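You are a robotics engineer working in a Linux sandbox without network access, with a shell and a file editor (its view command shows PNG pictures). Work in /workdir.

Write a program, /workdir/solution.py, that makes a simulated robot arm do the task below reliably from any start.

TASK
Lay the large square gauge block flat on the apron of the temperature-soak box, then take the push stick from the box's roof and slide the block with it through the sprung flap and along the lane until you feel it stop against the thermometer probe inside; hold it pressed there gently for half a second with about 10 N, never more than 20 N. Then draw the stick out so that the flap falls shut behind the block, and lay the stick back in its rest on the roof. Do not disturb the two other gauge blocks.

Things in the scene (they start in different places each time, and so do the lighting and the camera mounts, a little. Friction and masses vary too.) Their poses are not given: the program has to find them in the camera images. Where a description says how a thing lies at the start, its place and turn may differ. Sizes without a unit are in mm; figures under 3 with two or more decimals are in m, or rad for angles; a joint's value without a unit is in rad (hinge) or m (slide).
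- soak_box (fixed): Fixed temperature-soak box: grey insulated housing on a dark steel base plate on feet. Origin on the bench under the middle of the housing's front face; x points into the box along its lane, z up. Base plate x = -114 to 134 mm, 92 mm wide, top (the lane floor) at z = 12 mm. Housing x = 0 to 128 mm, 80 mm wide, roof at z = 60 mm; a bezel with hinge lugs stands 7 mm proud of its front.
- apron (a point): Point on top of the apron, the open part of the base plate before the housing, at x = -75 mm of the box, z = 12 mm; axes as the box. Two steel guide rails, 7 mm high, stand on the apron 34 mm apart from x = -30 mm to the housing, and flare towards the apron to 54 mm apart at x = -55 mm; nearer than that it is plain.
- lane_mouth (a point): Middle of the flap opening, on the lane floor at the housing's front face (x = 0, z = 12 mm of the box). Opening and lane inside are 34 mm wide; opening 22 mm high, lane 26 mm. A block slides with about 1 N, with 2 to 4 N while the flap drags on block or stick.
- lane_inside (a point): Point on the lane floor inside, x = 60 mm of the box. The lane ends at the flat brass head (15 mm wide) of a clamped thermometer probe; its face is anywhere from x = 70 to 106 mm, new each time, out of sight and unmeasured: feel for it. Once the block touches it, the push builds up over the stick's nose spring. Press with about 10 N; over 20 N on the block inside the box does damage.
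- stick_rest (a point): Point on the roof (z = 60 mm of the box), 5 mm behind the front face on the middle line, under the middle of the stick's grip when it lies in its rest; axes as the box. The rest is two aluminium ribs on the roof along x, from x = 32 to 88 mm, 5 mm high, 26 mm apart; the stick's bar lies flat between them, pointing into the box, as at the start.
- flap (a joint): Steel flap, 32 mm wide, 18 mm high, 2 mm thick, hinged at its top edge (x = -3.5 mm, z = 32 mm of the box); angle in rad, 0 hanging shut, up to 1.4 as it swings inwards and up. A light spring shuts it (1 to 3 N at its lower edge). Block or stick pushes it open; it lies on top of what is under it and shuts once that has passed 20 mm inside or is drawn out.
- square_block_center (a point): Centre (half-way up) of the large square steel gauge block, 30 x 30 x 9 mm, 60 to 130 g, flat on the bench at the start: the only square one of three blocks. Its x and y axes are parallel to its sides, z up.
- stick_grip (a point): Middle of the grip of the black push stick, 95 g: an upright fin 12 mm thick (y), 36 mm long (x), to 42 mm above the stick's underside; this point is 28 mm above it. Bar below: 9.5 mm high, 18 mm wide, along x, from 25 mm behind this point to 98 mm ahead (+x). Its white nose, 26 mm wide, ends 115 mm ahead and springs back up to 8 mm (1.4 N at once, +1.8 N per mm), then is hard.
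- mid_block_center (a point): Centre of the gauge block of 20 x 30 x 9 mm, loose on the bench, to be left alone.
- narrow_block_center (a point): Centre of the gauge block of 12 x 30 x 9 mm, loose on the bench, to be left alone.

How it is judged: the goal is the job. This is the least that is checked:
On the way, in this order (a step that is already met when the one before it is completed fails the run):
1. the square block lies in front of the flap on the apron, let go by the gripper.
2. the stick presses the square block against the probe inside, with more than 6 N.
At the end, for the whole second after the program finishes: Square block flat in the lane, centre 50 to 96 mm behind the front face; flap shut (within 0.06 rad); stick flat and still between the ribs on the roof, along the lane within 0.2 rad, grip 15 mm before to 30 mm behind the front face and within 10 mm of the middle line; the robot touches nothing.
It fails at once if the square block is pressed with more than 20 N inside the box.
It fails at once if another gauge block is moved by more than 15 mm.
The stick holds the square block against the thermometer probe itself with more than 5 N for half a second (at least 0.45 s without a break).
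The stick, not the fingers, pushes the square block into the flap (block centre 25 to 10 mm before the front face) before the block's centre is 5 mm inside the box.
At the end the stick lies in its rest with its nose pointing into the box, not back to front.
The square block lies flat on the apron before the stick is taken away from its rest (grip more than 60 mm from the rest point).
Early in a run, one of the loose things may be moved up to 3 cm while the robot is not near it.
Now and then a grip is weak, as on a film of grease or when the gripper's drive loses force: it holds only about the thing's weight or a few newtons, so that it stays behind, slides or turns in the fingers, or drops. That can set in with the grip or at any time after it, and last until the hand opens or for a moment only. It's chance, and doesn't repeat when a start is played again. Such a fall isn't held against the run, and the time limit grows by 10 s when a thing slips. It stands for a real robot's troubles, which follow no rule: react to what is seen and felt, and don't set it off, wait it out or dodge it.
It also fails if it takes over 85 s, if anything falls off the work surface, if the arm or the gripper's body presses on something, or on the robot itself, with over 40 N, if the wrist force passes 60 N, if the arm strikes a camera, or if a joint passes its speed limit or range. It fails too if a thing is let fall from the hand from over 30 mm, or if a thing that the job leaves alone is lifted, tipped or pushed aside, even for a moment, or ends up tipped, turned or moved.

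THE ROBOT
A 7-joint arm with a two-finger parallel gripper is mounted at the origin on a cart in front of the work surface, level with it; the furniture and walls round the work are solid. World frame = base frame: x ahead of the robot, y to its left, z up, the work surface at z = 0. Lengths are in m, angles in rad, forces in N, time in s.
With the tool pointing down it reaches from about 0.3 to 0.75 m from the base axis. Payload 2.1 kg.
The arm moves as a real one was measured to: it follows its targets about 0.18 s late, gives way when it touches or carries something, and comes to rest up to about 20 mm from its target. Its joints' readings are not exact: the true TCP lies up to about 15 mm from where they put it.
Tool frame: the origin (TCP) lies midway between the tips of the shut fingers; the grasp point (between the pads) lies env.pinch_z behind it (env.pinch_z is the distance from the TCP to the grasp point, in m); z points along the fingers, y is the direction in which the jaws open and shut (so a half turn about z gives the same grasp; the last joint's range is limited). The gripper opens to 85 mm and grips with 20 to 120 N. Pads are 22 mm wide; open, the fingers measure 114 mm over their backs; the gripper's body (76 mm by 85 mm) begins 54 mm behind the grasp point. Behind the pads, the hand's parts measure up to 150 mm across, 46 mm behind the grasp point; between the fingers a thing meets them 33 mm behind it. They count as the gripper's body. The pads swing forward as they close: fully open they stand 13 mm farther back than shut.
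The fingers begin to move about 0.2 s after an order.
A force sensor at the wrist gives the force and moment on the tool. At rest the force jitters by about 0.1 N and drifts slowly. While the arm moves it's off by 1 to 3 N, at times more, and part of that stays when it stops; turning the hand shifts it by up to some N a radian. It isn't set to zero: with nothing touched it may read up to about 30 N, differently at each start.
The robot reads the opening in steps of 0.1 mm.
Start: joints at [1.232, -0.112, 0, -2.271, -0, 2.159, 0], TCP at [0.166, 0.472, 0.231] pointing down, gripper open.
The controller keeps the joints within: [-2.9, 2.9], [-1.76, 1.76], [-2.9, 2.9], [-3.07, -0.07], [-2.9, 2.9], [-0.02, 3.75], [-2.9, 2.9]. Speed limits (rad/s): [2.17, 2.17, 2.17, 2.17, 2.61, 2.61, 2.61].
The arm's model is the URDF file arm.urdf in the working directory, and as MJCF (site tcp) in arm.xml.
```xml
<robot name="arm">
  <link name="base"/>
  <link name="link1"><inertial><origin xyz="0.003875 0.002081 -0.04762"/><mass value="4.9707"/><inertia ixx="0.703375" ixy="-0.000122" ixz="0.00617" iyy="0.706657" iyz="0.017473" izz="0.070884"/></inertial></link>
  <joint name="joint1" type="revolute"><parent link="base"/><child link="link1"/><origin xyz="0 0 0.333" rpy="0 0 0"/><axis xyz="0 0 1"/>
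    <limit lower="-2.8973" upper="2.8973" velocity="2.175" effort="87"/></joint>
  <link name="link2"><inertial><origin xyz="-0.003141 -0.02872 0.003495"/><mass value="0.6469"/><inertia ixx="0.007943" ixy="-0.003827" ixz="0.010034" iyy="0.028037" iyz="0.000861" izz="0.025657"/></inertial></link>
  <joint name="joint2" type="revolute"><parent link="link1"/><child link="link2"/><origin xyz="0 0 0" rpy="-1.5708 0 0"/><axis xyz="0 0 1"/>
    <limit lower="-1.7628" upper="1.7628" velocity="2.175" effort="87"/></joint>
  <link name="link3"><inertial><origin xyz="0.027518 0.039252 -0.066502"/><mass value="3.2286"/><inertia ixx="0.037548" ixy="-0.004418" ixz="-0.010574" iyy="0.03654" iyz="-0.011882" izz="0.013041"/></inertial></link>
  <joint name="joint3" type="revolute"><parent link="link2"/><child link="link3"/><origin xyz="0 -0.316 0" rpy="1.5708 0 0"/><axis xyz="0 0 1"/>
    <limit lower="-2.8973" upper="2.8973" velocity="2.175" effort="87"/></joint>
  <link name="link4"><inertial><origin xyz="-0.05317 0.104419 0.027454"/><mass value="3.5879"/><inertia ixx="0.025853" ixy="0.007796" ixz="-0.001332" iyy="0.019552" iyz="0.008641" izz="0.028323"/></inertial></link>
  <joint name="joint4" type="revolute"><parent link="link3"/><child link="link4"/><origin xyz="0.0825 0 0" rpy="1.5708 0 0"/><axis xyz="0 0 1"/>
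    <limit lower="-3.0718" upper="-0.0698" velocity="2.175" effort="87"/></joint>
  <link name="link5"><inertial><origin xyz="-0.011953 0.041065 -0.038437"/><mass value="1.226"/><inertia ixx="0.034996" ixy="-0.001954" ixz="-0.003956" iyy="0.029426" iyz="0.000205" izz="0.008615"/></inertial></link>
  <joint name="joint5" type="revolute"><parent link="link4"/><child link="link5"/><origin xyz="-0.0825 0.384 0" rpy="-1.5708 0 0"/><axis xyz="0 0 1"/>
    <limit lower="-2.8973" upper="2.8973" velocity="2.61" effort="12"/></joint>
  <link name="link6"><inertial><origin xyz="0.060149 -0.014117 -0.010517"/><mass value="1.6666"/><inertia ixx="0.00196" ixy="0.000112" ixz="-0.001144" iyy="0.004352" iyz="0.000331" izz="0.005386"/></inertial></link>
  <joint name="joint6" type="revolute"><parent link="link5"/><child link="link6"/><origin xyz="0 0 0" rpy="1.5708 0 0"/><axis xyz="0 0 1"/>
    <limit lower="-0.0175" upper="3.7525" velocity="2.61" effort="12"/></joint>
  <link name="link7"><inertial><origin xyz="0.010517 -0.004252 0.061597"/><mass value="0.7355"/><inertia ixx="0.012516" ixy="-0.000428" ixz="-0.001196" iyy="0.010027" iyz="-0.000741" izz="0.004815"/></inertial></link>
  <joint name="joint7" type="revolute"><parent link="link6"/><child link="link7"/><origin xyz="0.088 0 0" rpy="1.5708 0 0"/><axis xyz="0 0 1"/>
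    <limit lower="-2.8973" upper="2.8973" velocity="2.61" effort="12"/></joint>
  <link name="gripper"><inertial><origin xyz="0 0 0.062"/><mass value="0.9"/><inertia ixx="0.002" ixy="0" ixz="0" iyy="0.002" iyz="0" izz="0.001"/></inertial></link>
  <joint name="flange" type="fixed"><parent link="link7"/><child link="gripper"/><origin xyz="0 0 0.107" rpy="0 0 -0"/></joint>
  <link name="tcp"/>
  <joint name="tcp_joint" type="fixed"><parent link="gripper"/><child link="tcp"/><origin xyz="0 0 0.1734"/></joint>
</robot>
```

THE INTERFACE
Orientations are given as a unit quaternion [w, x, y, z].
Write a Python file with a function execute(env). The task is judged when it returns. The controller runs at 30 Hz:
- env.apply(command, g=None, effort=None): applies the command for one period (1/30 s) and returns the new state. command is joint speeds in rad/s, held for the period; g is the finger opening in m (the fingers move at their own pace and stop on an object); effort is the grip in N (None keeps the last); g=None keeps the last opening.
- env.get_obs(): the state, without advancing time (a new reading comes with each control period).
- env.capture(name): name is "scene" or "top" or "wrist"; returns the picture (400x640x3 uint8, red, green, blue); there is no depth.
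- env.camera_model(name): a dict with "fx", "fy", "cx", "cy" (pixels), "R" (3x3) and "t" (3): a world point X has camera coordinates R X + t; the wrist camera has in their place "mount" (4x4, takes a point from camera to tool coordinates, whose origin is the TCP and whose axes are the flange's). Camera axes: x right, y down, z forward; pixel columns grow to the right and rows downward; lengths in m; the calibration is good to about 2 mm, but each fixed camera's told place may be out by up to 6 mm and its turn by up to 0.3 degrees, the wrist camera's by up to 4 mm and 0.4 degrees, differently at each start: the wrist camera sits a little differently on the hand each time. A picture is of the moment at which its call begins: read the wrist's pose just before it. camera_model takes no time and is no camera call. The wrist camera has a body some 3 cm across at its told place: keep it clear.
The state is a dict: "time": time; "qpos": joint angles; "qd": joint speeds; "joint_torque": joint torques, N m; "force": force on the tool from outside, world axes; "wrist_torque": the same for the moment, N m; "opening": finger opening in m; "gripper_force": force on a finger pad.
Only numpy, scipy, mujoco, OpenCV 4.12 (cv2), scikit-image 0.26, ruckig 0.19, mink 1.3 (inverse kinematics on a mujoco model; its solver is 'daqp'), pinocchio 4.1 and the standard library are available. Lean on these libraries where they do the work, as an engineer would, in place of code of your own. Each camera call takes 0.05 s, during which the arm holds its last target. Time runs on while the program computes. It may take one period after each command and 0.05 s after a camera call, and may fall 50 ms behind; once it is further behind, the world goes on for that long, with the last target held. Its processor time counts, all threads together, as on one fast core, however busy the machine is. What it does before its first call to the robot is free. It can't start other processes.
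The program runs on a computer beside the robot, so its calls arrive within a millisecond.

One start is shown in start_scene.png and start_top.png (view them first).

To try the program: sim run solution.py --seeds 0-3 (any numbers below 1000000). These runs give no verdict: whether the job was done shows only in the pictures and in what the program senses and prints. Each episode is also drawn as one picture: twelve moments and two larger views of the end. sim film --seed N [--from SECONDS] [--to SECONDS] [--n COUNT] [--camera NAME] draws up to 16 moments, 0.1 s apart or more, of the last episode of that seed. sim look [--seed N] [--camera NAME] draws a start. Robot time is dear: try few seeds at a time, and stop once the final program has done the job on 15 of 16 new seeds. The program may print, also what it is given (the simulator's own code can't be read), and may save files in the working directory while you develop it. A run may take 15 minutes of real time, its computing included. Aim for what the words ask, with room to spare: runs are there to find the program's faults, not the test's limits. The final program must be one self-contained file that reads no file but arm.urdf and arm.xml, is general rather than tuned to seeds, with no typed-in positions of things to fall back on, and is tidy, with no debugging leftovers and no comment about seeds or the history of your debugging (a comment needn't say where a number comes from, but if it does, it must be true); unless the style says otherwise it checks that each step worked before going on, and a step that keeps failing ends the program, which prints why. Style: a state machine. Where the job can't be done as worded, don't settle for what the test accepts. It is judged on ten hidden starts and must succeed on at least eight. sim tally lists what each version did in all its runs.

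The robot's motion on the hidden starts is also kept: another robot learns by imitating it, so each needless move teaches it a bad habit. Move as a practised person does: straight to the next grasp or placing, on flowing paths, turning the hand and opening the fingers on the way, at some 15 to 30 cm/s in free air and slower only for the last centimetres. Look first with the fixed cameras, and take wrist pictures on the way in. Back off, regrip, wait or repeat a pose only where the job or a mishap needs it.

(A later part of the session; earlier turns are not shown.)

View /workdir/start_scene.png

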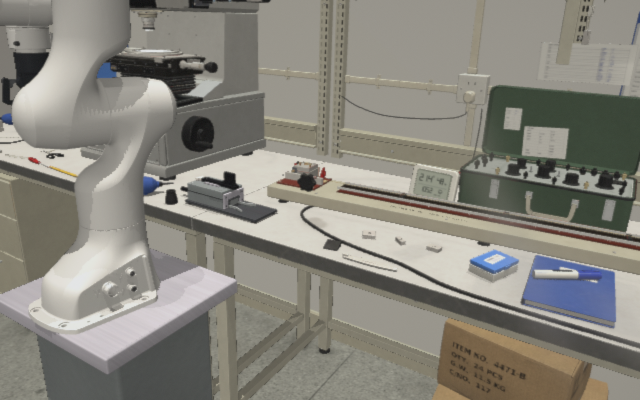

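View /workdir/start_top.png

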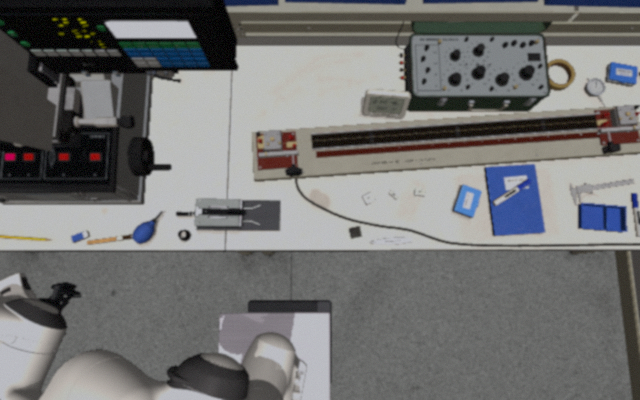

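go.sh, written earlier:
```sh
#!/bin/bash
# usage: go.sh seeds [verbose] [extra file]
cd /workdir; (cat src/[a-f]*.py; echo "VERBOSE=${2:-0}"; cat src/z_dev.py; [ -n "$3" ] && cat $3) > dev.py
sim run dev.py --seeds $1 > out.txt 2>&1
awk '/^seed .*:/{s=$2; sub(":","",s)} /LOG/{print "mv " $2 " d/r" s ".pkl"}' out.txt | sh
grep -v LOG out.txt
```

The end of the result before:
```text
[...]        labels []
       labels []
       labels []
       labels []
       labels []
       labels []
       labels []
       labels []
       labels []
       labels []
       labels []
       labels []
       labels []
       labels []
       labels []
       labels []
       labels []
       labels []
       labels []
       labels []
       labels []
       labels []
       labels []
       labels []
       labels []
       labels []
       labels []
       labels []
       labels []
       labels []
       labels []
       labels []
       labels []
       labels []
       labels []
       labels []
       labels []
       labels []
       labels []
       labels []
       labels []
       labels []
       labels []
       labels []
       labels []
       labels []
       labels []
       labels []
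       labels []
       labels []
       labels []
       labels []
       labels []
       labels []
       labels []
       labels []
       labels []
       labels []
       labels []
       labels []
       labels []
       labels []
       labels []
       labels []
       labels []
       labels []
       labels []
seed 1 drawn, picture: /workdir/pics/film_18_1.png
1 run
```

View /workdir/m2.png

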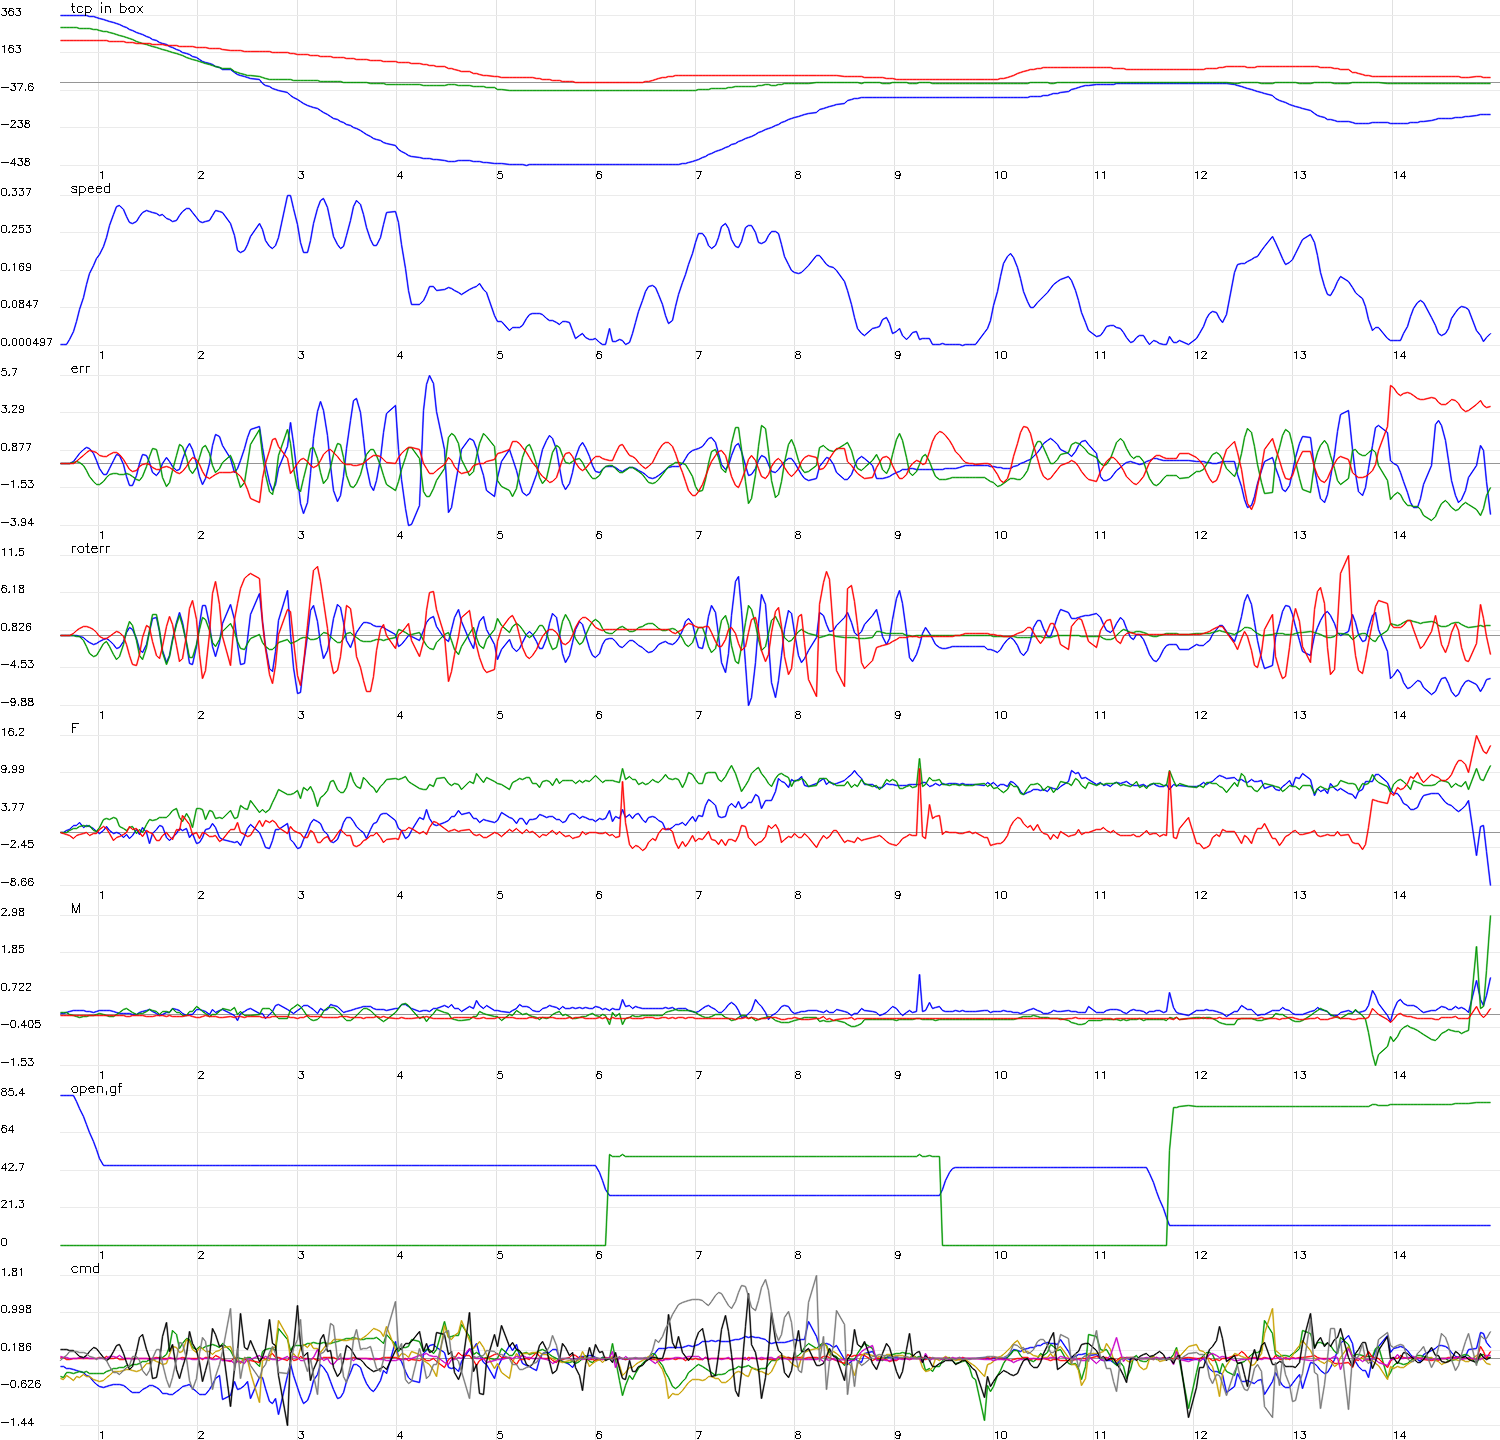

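```bash
cd /workdir; cat > ed.py <<'E'
def sub(f,*pairs):
    s=open(f).read()
    for a,b in pairs:
        assert a in s,a
        s=s.replace(a,b)
    open(f,'w').write(s)
E
python - <<'E'
from ed import sub
sub('src/d_label.py',("""            patch = ink[row - border:row + border + 1, col - border:col + border + 1]
            if np.sort(patch[rim])[-rim.sum() // 4] > 0.4 * patch[~rim].max():
                continue
""","""            area = np.s_[row - border:row + border + 1, col - border:col + border + 1]
            patch = ink[area]
            darkest, plain, brightest = np.percentile(plane[area][rim], [5, 50, 95])
            if np.percentile(patch[rim], 75) > 0.4 * patch[~rim].max() or brightest - darkest > 0.95:
                continue
"""),("darkest, plain, brightest = np.percentile(plane[area][rim], [5, 50, 95])","darkest, brightest = np.percentile(plane[area][rim], [5, 95])"),("match < 0.86","match < 0.87"))
sub('src/f_job.py',("""        squares = [entry for entry in found if entry[2] == "30" and entry[1] > 0.015]""","""        squares = [(match, lead, name, T) for match, lead, name, T in found if name == "30" and lead > 0.015
                   and (match > 0.92 or norm(T[:3, 3] - expected) < 0.045)]"""),
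("""        while True:
            self.follow(0.3, look, 0.2)
            if self.sightings >= 2:
                break
            self.follow()
            look(self.shoot())
            if self.sightings == 0:
                raise Mishap("search_block", "the square block is not where it was expected")
""","""        self.follow(0.3, look, 0.2)
        for _ in range(2):
            if self.sightings < 2:
                self.follow()
                look(self.shoot())
        if self.sightings < 2:
            raise Mishap("search_block", "the square block is not where it was expected")
        self.follow(0.3)
"""))
sub('go.sh',("grep -v LOG out.txt","grep -v LOG out.txt | sed 's/np.float32//g' | uniq | cut -c1-220 | head -${N:-250}"))
sub('src/z_dev.py',("        if s.inject","        if s.e.get_obs()['time'] > 70: raise RuntimeError('too long')\n        if s.inject"))
E
OMP_NUM_THREADS=1 python tlab.py | grep -o "[123][02] 0\.[89]" | sort | uniq -c; rm d/r1.pkl;./go.sh 1 1; rm m.png m2.png; python -c "
from show import *
traces(1);pics(1,10)"
```

View /workdir/m2.png

```text
      8 12 0.9
      1 20 0.8
     17 20 0.9
     18 30 0.9
seed 1: ran (24.94 s, 0.36 s of it while the program computed)
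  peaks (forces smoothed over 0.04 s; joint_speed as a share of its limit): {'wrist_N': 10.18, 'joint_speed': 0.52}
  printed:
      0.0 s  survey
         fit 0.10 hand True ('1.00', 45)
      0.0 s  fly_to_block
         fit 2.21 box True ('0.93', 87)
         fit 2.49 box True ('0.75', 107)
         fit 2.77 box True ('0.81', 97)
      3.9 s  grasp_block
       labels []
       labels [('30', (0.96), (0.06), [509.1, -335.7, 9.0])]
       labels [('30', (0.96), (0.06), [509.3, -335.6, 9.0])]
       labels [('30', (0.97), (0.08), [509.2, -335.3, 9.0])]
       labels [('30', (0.97), (0.06), [509.1, -335.4, 9.0])]
       room 0.026321746 2.61545751298165
       offset [0.982 0.149 5.116] 0.028158000000000002
      6.2 s  place_block
         fit 8.16 box True ('1.00', 37)
         fit 8.44 box True ('0.98', 51)
         fit 8.72 box True ('0.87', 39)
       touch True 0.40850255836716654
      9.7 s  take_stick
         fit 10.01 box True ('0.94', 32)
       labels [('30', (0.98), (0.11), [465.3, 23.9, 21.5])]
       block in box [-76.453  -0.924  21.484] 0.0020973097281982156
         fit 10.96 box True ('1.00', 33)
         fit 10.96 stick True ('0.95', 61)
       dot None [370.848 -52.276]
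       stick in box [ 3.614  2.059 88.   ] [-0.  0. -0.]
         fit 11.24 box True ('0.79', 29)
         fit 11.24 stick True ('0.95', 82)
       dot [365.52   47.909] [365.695  46.706]
       stick in box [ 3.729  2.037 88.   ] [-0.001  0.    -0.   ]
       held [-1.813  0.166 14.246] [0.001 0.    0.   ] 0.010830000000000001
     12.2 s  push
         fit 12.16 stick True ('0.92', 60)
       watch 12.16 [376.045  51.042] True [-0.365 -0.102  0.76 ] [ 0.003 -0.005 -0.001] [114.633   0.283   1.367] nose 118.7 0.010830000000000001 80
         fit 12.24 stick True ('0.92', 60)
       watch 12.24 [376.062  51.027] True [-0.38  -0.098  0.759] [ 0.003 -0.006 -0.001] [114.617   0.287   1.457] nose 118.7 0.010830000000000001 80
         fit 12.62 stick True ('0.92', 60)
       watch 12.62 [376.1    51.005] True [-0.272 -0.115  0.665] [ 0.003 -0.002 -0.   ] [114.728   0.241   0.942] nose 116.5 0.010830000000000001 80
         fit 13.01 stick True ('0.92', 60)
       watch 13.01 [376.053  51.069] True [-0.292 -0.09   0.564] [ 0.003 -0.003 -0.   ] [114.707   0.245   0.883] nose 51.1 0.010830000000000001 80
         fit 13.39 stick True ('0.90', 60)
       watch 13.39 [376.037  50.963] True [-0.312 -0.103  0.545] [ 0.003 -0.005 -0.001] [114.686   0.256   1.114] nose -28.3 0.010830000000000001 80
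         fit 13.78 stick True ('0.90', 61)
       watch 13.78 [376.062  50.895] True [-0.175 -0.12   0.485] [ 0.003 -0.001 -0.001] [114.824   0.201   0.55 ] nose -96.8 0.010830000000000001 80
         fit 14.16 stick True ('0.90', 61)
       watch 14.16 [376.028  50.803] True [-0.106 -0.132  0.648] [ 0.003  0.001 -0.001] [114.894   0.22    0.478] nose -101.4 0.010830000000000001 80
         fit 14.28 stick True ('0.90', 61)
       watch 14.28 [376.018  50.806] True [-0.113 -0.128  0.543] [ 0.003  0.001 -0.001] [114.886   0.213   0.453] nose -101.5 0.010830000000000001 80
         fit 14.72 stick True ('0.89', 61)
       watch 14.72 [376.037  50.806] True [-0.217 -0.12   0.572] [ 0.003 -0.003 -0.001] [114.782   0.244   0.93 ] nose -86.3 0.010830000000000001 80
         fit 15.18 stick True ('0.92', 60)
       watch 15.18 [376.029  50.801] True [-0.286 -0.114  0.641] [ 0.003 -0.006 -0.001] [114.711   0.281   1.282] nose -59.7 0.010830000000000001 80
         fit 15.62 stick True ('0.95', 60)
       watch 15.62 [375.967  50.898] True [-0.331 -0.094  0.711] [ 0.004 -0.006 -0.001] [114.666   0.312   1.379] nose -33.5 0.010830000000000001 80
         fit 16.07 stick True ('0.97', 60)
       watch 16.07 [376.02   50.913] True [-0.338 -0.09   0.87 ] [ 0.004 -0.005 -0.   ] [114.66    0.314   1.477] nose -4.1 0.010830000000000001 80
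         fit 16.52 stick True ('0.83', 60)
       watch 16.52 [375.99   51.252] True [-0.298 -0.092  0.882] [ 0.003  0.003 -0.   ] [114.701   0.209   0.571] nose 20.8 0.010830000000000001 80
       drag 0.9524633957883122 4
       pressed 9.043806056358186 0.05477943972911282
     19.1 s  return_stick
         fit 19.14 stick False ('0.43', 60)
       watch 19.14 None False [0. 0. 0.] [0. 0. 0.] [115.   0.   0.] nose 54.8 0.010830000000000001 80
         fit 19.52 stick True ('0.60', 62)
       watch 19.52 None True [-0.002 -0.052  0.557] [ 0.001 -0.002 -0.   ] [114.998   0.062   0.75 ] nose 42.2 0.010830000000000001 79
         fit 19.91 stick True ('0.93', 60)
       watch 19.91 [375.559  51.505] True [-0.453 -0.037  0.85 ] [ 0.004 -0.003 -0.   ] [114.546   0.425   1.141] nose -6.0 0.010830000000000001 80
         fit 20.32 stick True ('0.88', 60)
       watch 20.32 [375.5    51.447] True [-0.345 -0.057  0.616] [ 0.004  0.    -0.   ] [114.654   0.386   0.611] nose -23.9 0.010830000000000001 80
         fit 20.71 stick True ('0.90', 60)
       watch 20.71 [375.558  51.48 ] True [-0.362 -0.055  0.53 ] [ 0.004 -0.    -0.   ] [114.637   0.366   0.581] nose -22.6 0.010830000000000001 80
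         fit 21.12 stick True ('0.90', 60)
       watch 21.12 [375.517  51.436] True [-0.258 -0.042  0.624] [ 0.003  0.003 -0.   ] [114.74    0.358   0.245] nose 42.5 0.010830000000000001 80
         fit 21.51 stick True ('0.98', 60)
       watch 21.51 [375.527  51.443] True [-0.625 -0.032  0.971] [ 0.004 -0.009 -0.001] [114.37    0.456   2.016] nose 112.1 0.010830000000000001 80
       touch True -0.2291613075759702
         fit 23.59 box True ('0.95', 44)
         fit 23.59 stick True ('0.93', 83)
       stick in box True [ 4.584 -0.304 87.914] [-0.002  0.    -0.002]
seed 1 drawn, picture: /workdir/pics/film_19_1.png
1 run
```

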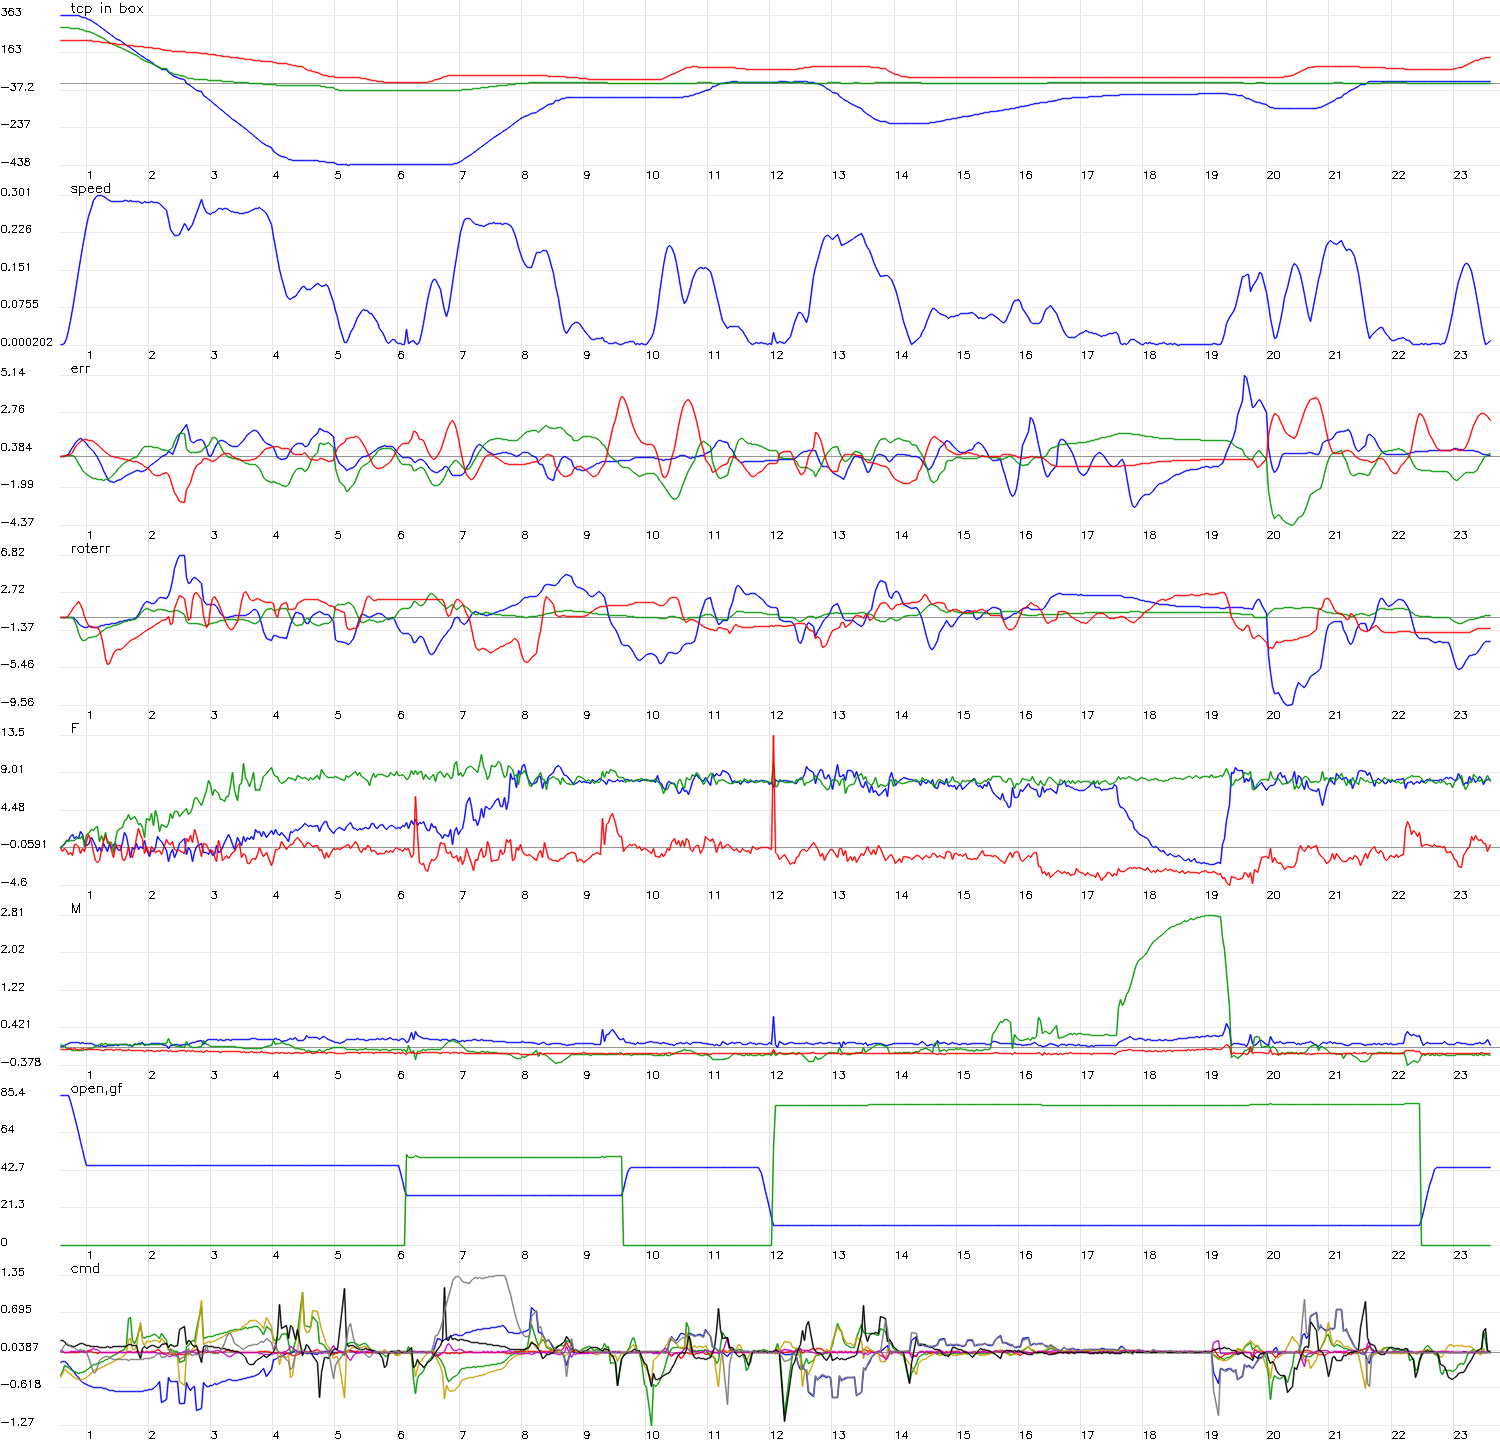

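View /workdir/pics/film_19_1.png

```bash
cd /workdir; export OMP_NUM_THREADS=1 OPENBLAS_NUM_THREADS=1; python -c "
from show import *
c,l,p=load(1)
for v,o,(w,q,t),j,b in l[1:]:
    if 19.75<o['time']<20.4: print('%.2f'%t,(q-w)*1e3,o['qd'][[1,3,5]],v[[1,3,5]],j[[1,3,5]]*1e3)
"; cp dyn.npy dyn0.npy; python osim.py d/r1.pkl:9.2; sim film --seed 1 --from 14 --to 21.5 --n 12 --camera scene
```

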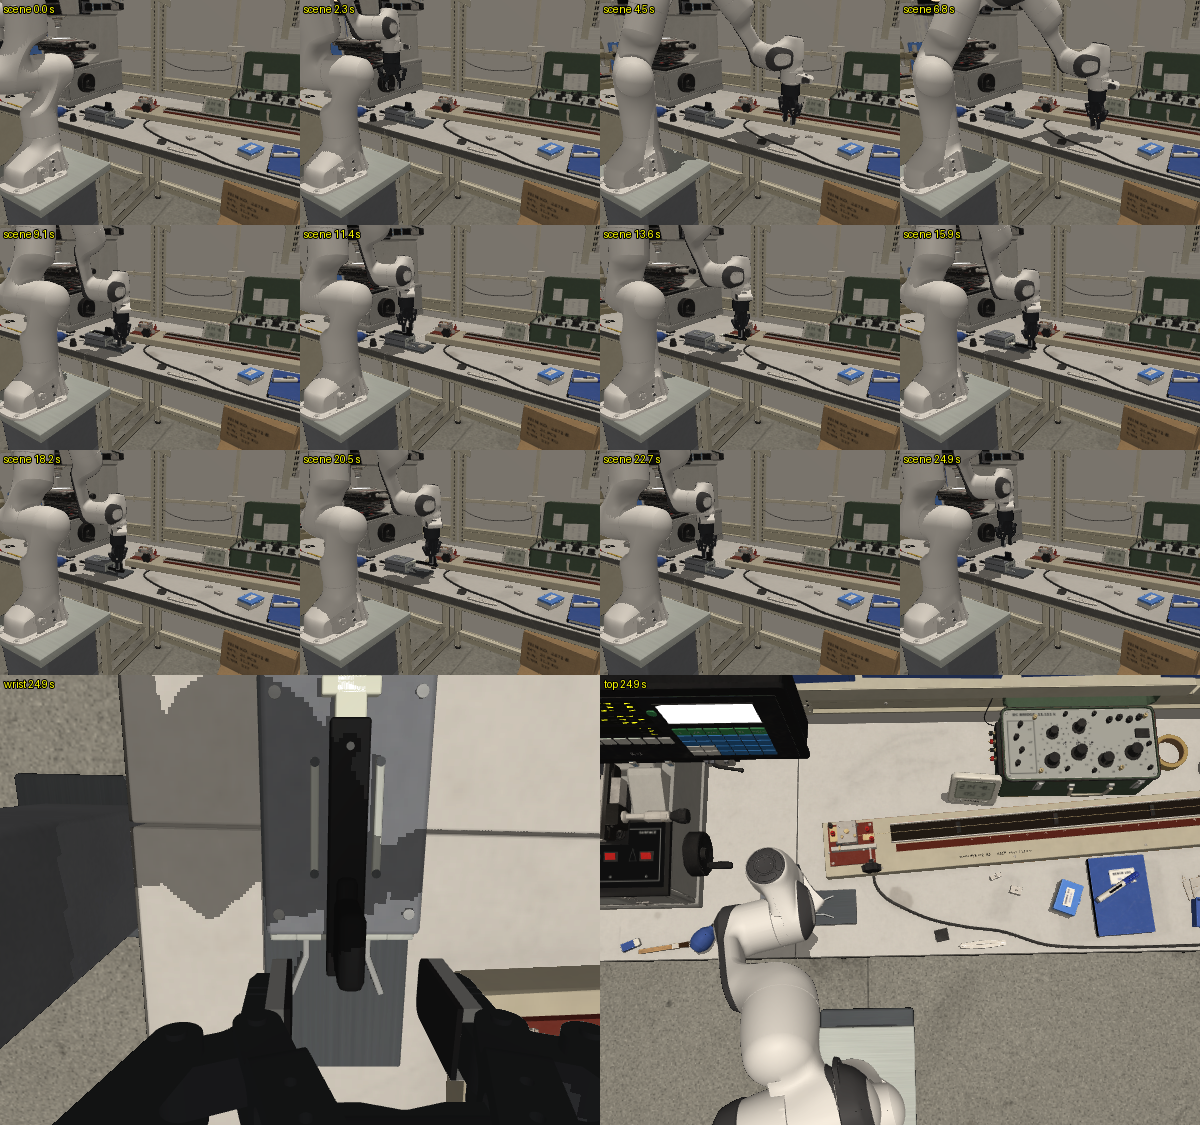

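```text
19.71 [ 6.79  1.19 -0.12  1.44 -1.03 -1.14  9.8 ] [ 0.01 -0.   -0.01] [ 0.04  0.18 -0.15] [-2.11 -9.39 -5.53]
19.74 [ 6.05  1.45  0.56  1.1  -0.74 -1.05  9.54] [-0.01  0.01  0.  ] [ 0.08  0.12 -0.05] [-2.11 -9.39 -5.53]
19.77 [ 6.69  1.82  0.61  0.73 -0.74 -0.9   9.9 ] [-0.    0.02 -0.  ] [ 0.13  0.12 -0.11] [-2.11 -9.39 -5.53]
19.81 [ 6.95  1.55  0.61  0.31 -0.74 -0.72 10.16] [ 0.    0.04 -0.  ] [ 0.07  0.05 -0.05] [-2.11 -9.39 -5.53]
19.84 [ 6.49  1.18  0.61  0.29 -0.74 -0.5   9.99] [-0.    0.05  0.  ] [ 0.02 -0.01 -0.03] [-2.11 -9.39 -5.53]
19.88 [ 5.28  0.76  0.6   0.61 -0.75 -0.23  9.25] [-0.    0.05  0.  ] [-0.11 -0.26 -0.01] [-2.14 -9.45 -5.29]
19.96 [ 0.81 -0.45  0.6   3.14 -0.75  0.54  5.41] [0.   0.04 0.  ] [-0.43 -0.27 -0.13] [-2.14 -9.45 -5.29]
19.99 [-0.59 -0.93  0.58  4.23 -0.76  0.87  3.99] [0.   0.01 0.  ] [-0.83 -0.46 -0.2 ] [-2.14 -9.45 -5.29]
20.02 [-1.56 -1.37  0.56  5.01 -0.77  1.16  3.03] [ 0.   -0.   -0.01] [-0.51 -0.21 -0.17] [-2.14 -9.45 -5.29]
20.06 [-1.95 -1.73  0.55  5.23 -0.78  1.41  2.39] [-0.01 -0.   -0.  ] [-0.41 -0.12 -0.21] [-2.14 -9.45 -5.29]
20.09 [-1.72 -1.96  0.53  4.79 -0.79  1.66  2.19] [-0.03  0.   -0.03] [-0.44 -0.1  -0.32] [-2.14 -9.45 -5.29]
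20.12 [-1.08 -1.7   0.5   4.5  -0.79  2.08  2.86] [-0.08  0.   -0.06] [-0.45 -0.09 -0.37] [-2.14 -9.45 -5.29]
20.16 [-0.18 -0.97  0.5   4.42 -0.8   3.25  3.75] [-0.13 -0.   -0.12] [-0.45 -0.06 -0.41] [-2.14 -9.45 -5.29]
20.19 [ 0.46  0.03  0.57  4.53 -0.8   4.62  4.35] [-0.19 -0.   -0.18] [-0.44 -0.03 -0.4 ] [-2.14 -9.45 -5.29]
20.23 [ 0.64  1.07  0.58  4.79 -0.81  5.75  4.49] [-0.25 -0.   -0.25] [-0.4  -0.   -0.41] [-2.14 -9.45 -5.29]
20.26 [ 0.65  2.04  0.56  5.16 -0.81  6.49  4.47] [-0.3  -0.   -0.31] [-0.53  0.1  -0.71] [-2.14 -9.45 -5.29]
[ 57.1659  46.5033  63.9549  35.378   32.9713  47.3036  15.2291 312.7687  18.1235]
[ 6.0948  7.9829  9.1163  6.6931  3.0131  4.1255  1.4603 26.7122  2.4043]
[0.718  1.3862 0.6007 1.1756 0.7302 1.0027 0.6711]
[ 0.4653  1.0253  0.0253 -0.6718  0.3837  0.2269  0.0563  0.0133  0.0604]
[0.0548 0.1649 0.1194 0.0662 0.0833 0.1578 0.0485]
[(array([0.001 , 0.0011, 0.001 , 0.0015, 0.    , 0.0011, 0.0005]), array([0.0039, 0.0041, 0.0032, 0.0039, 0.0002, 0.0048, 0.003 ])), (array([0.0021, 0.0016, 0.0003, 0.0015, 0.0006, 0.0017, 0.0007]), array([0.005 , 0.0054, 0.001 , 0.0082, 0.0017, 0.0077, 0.0031]))]
picture: /workdir/pics/part_0_1.png
```

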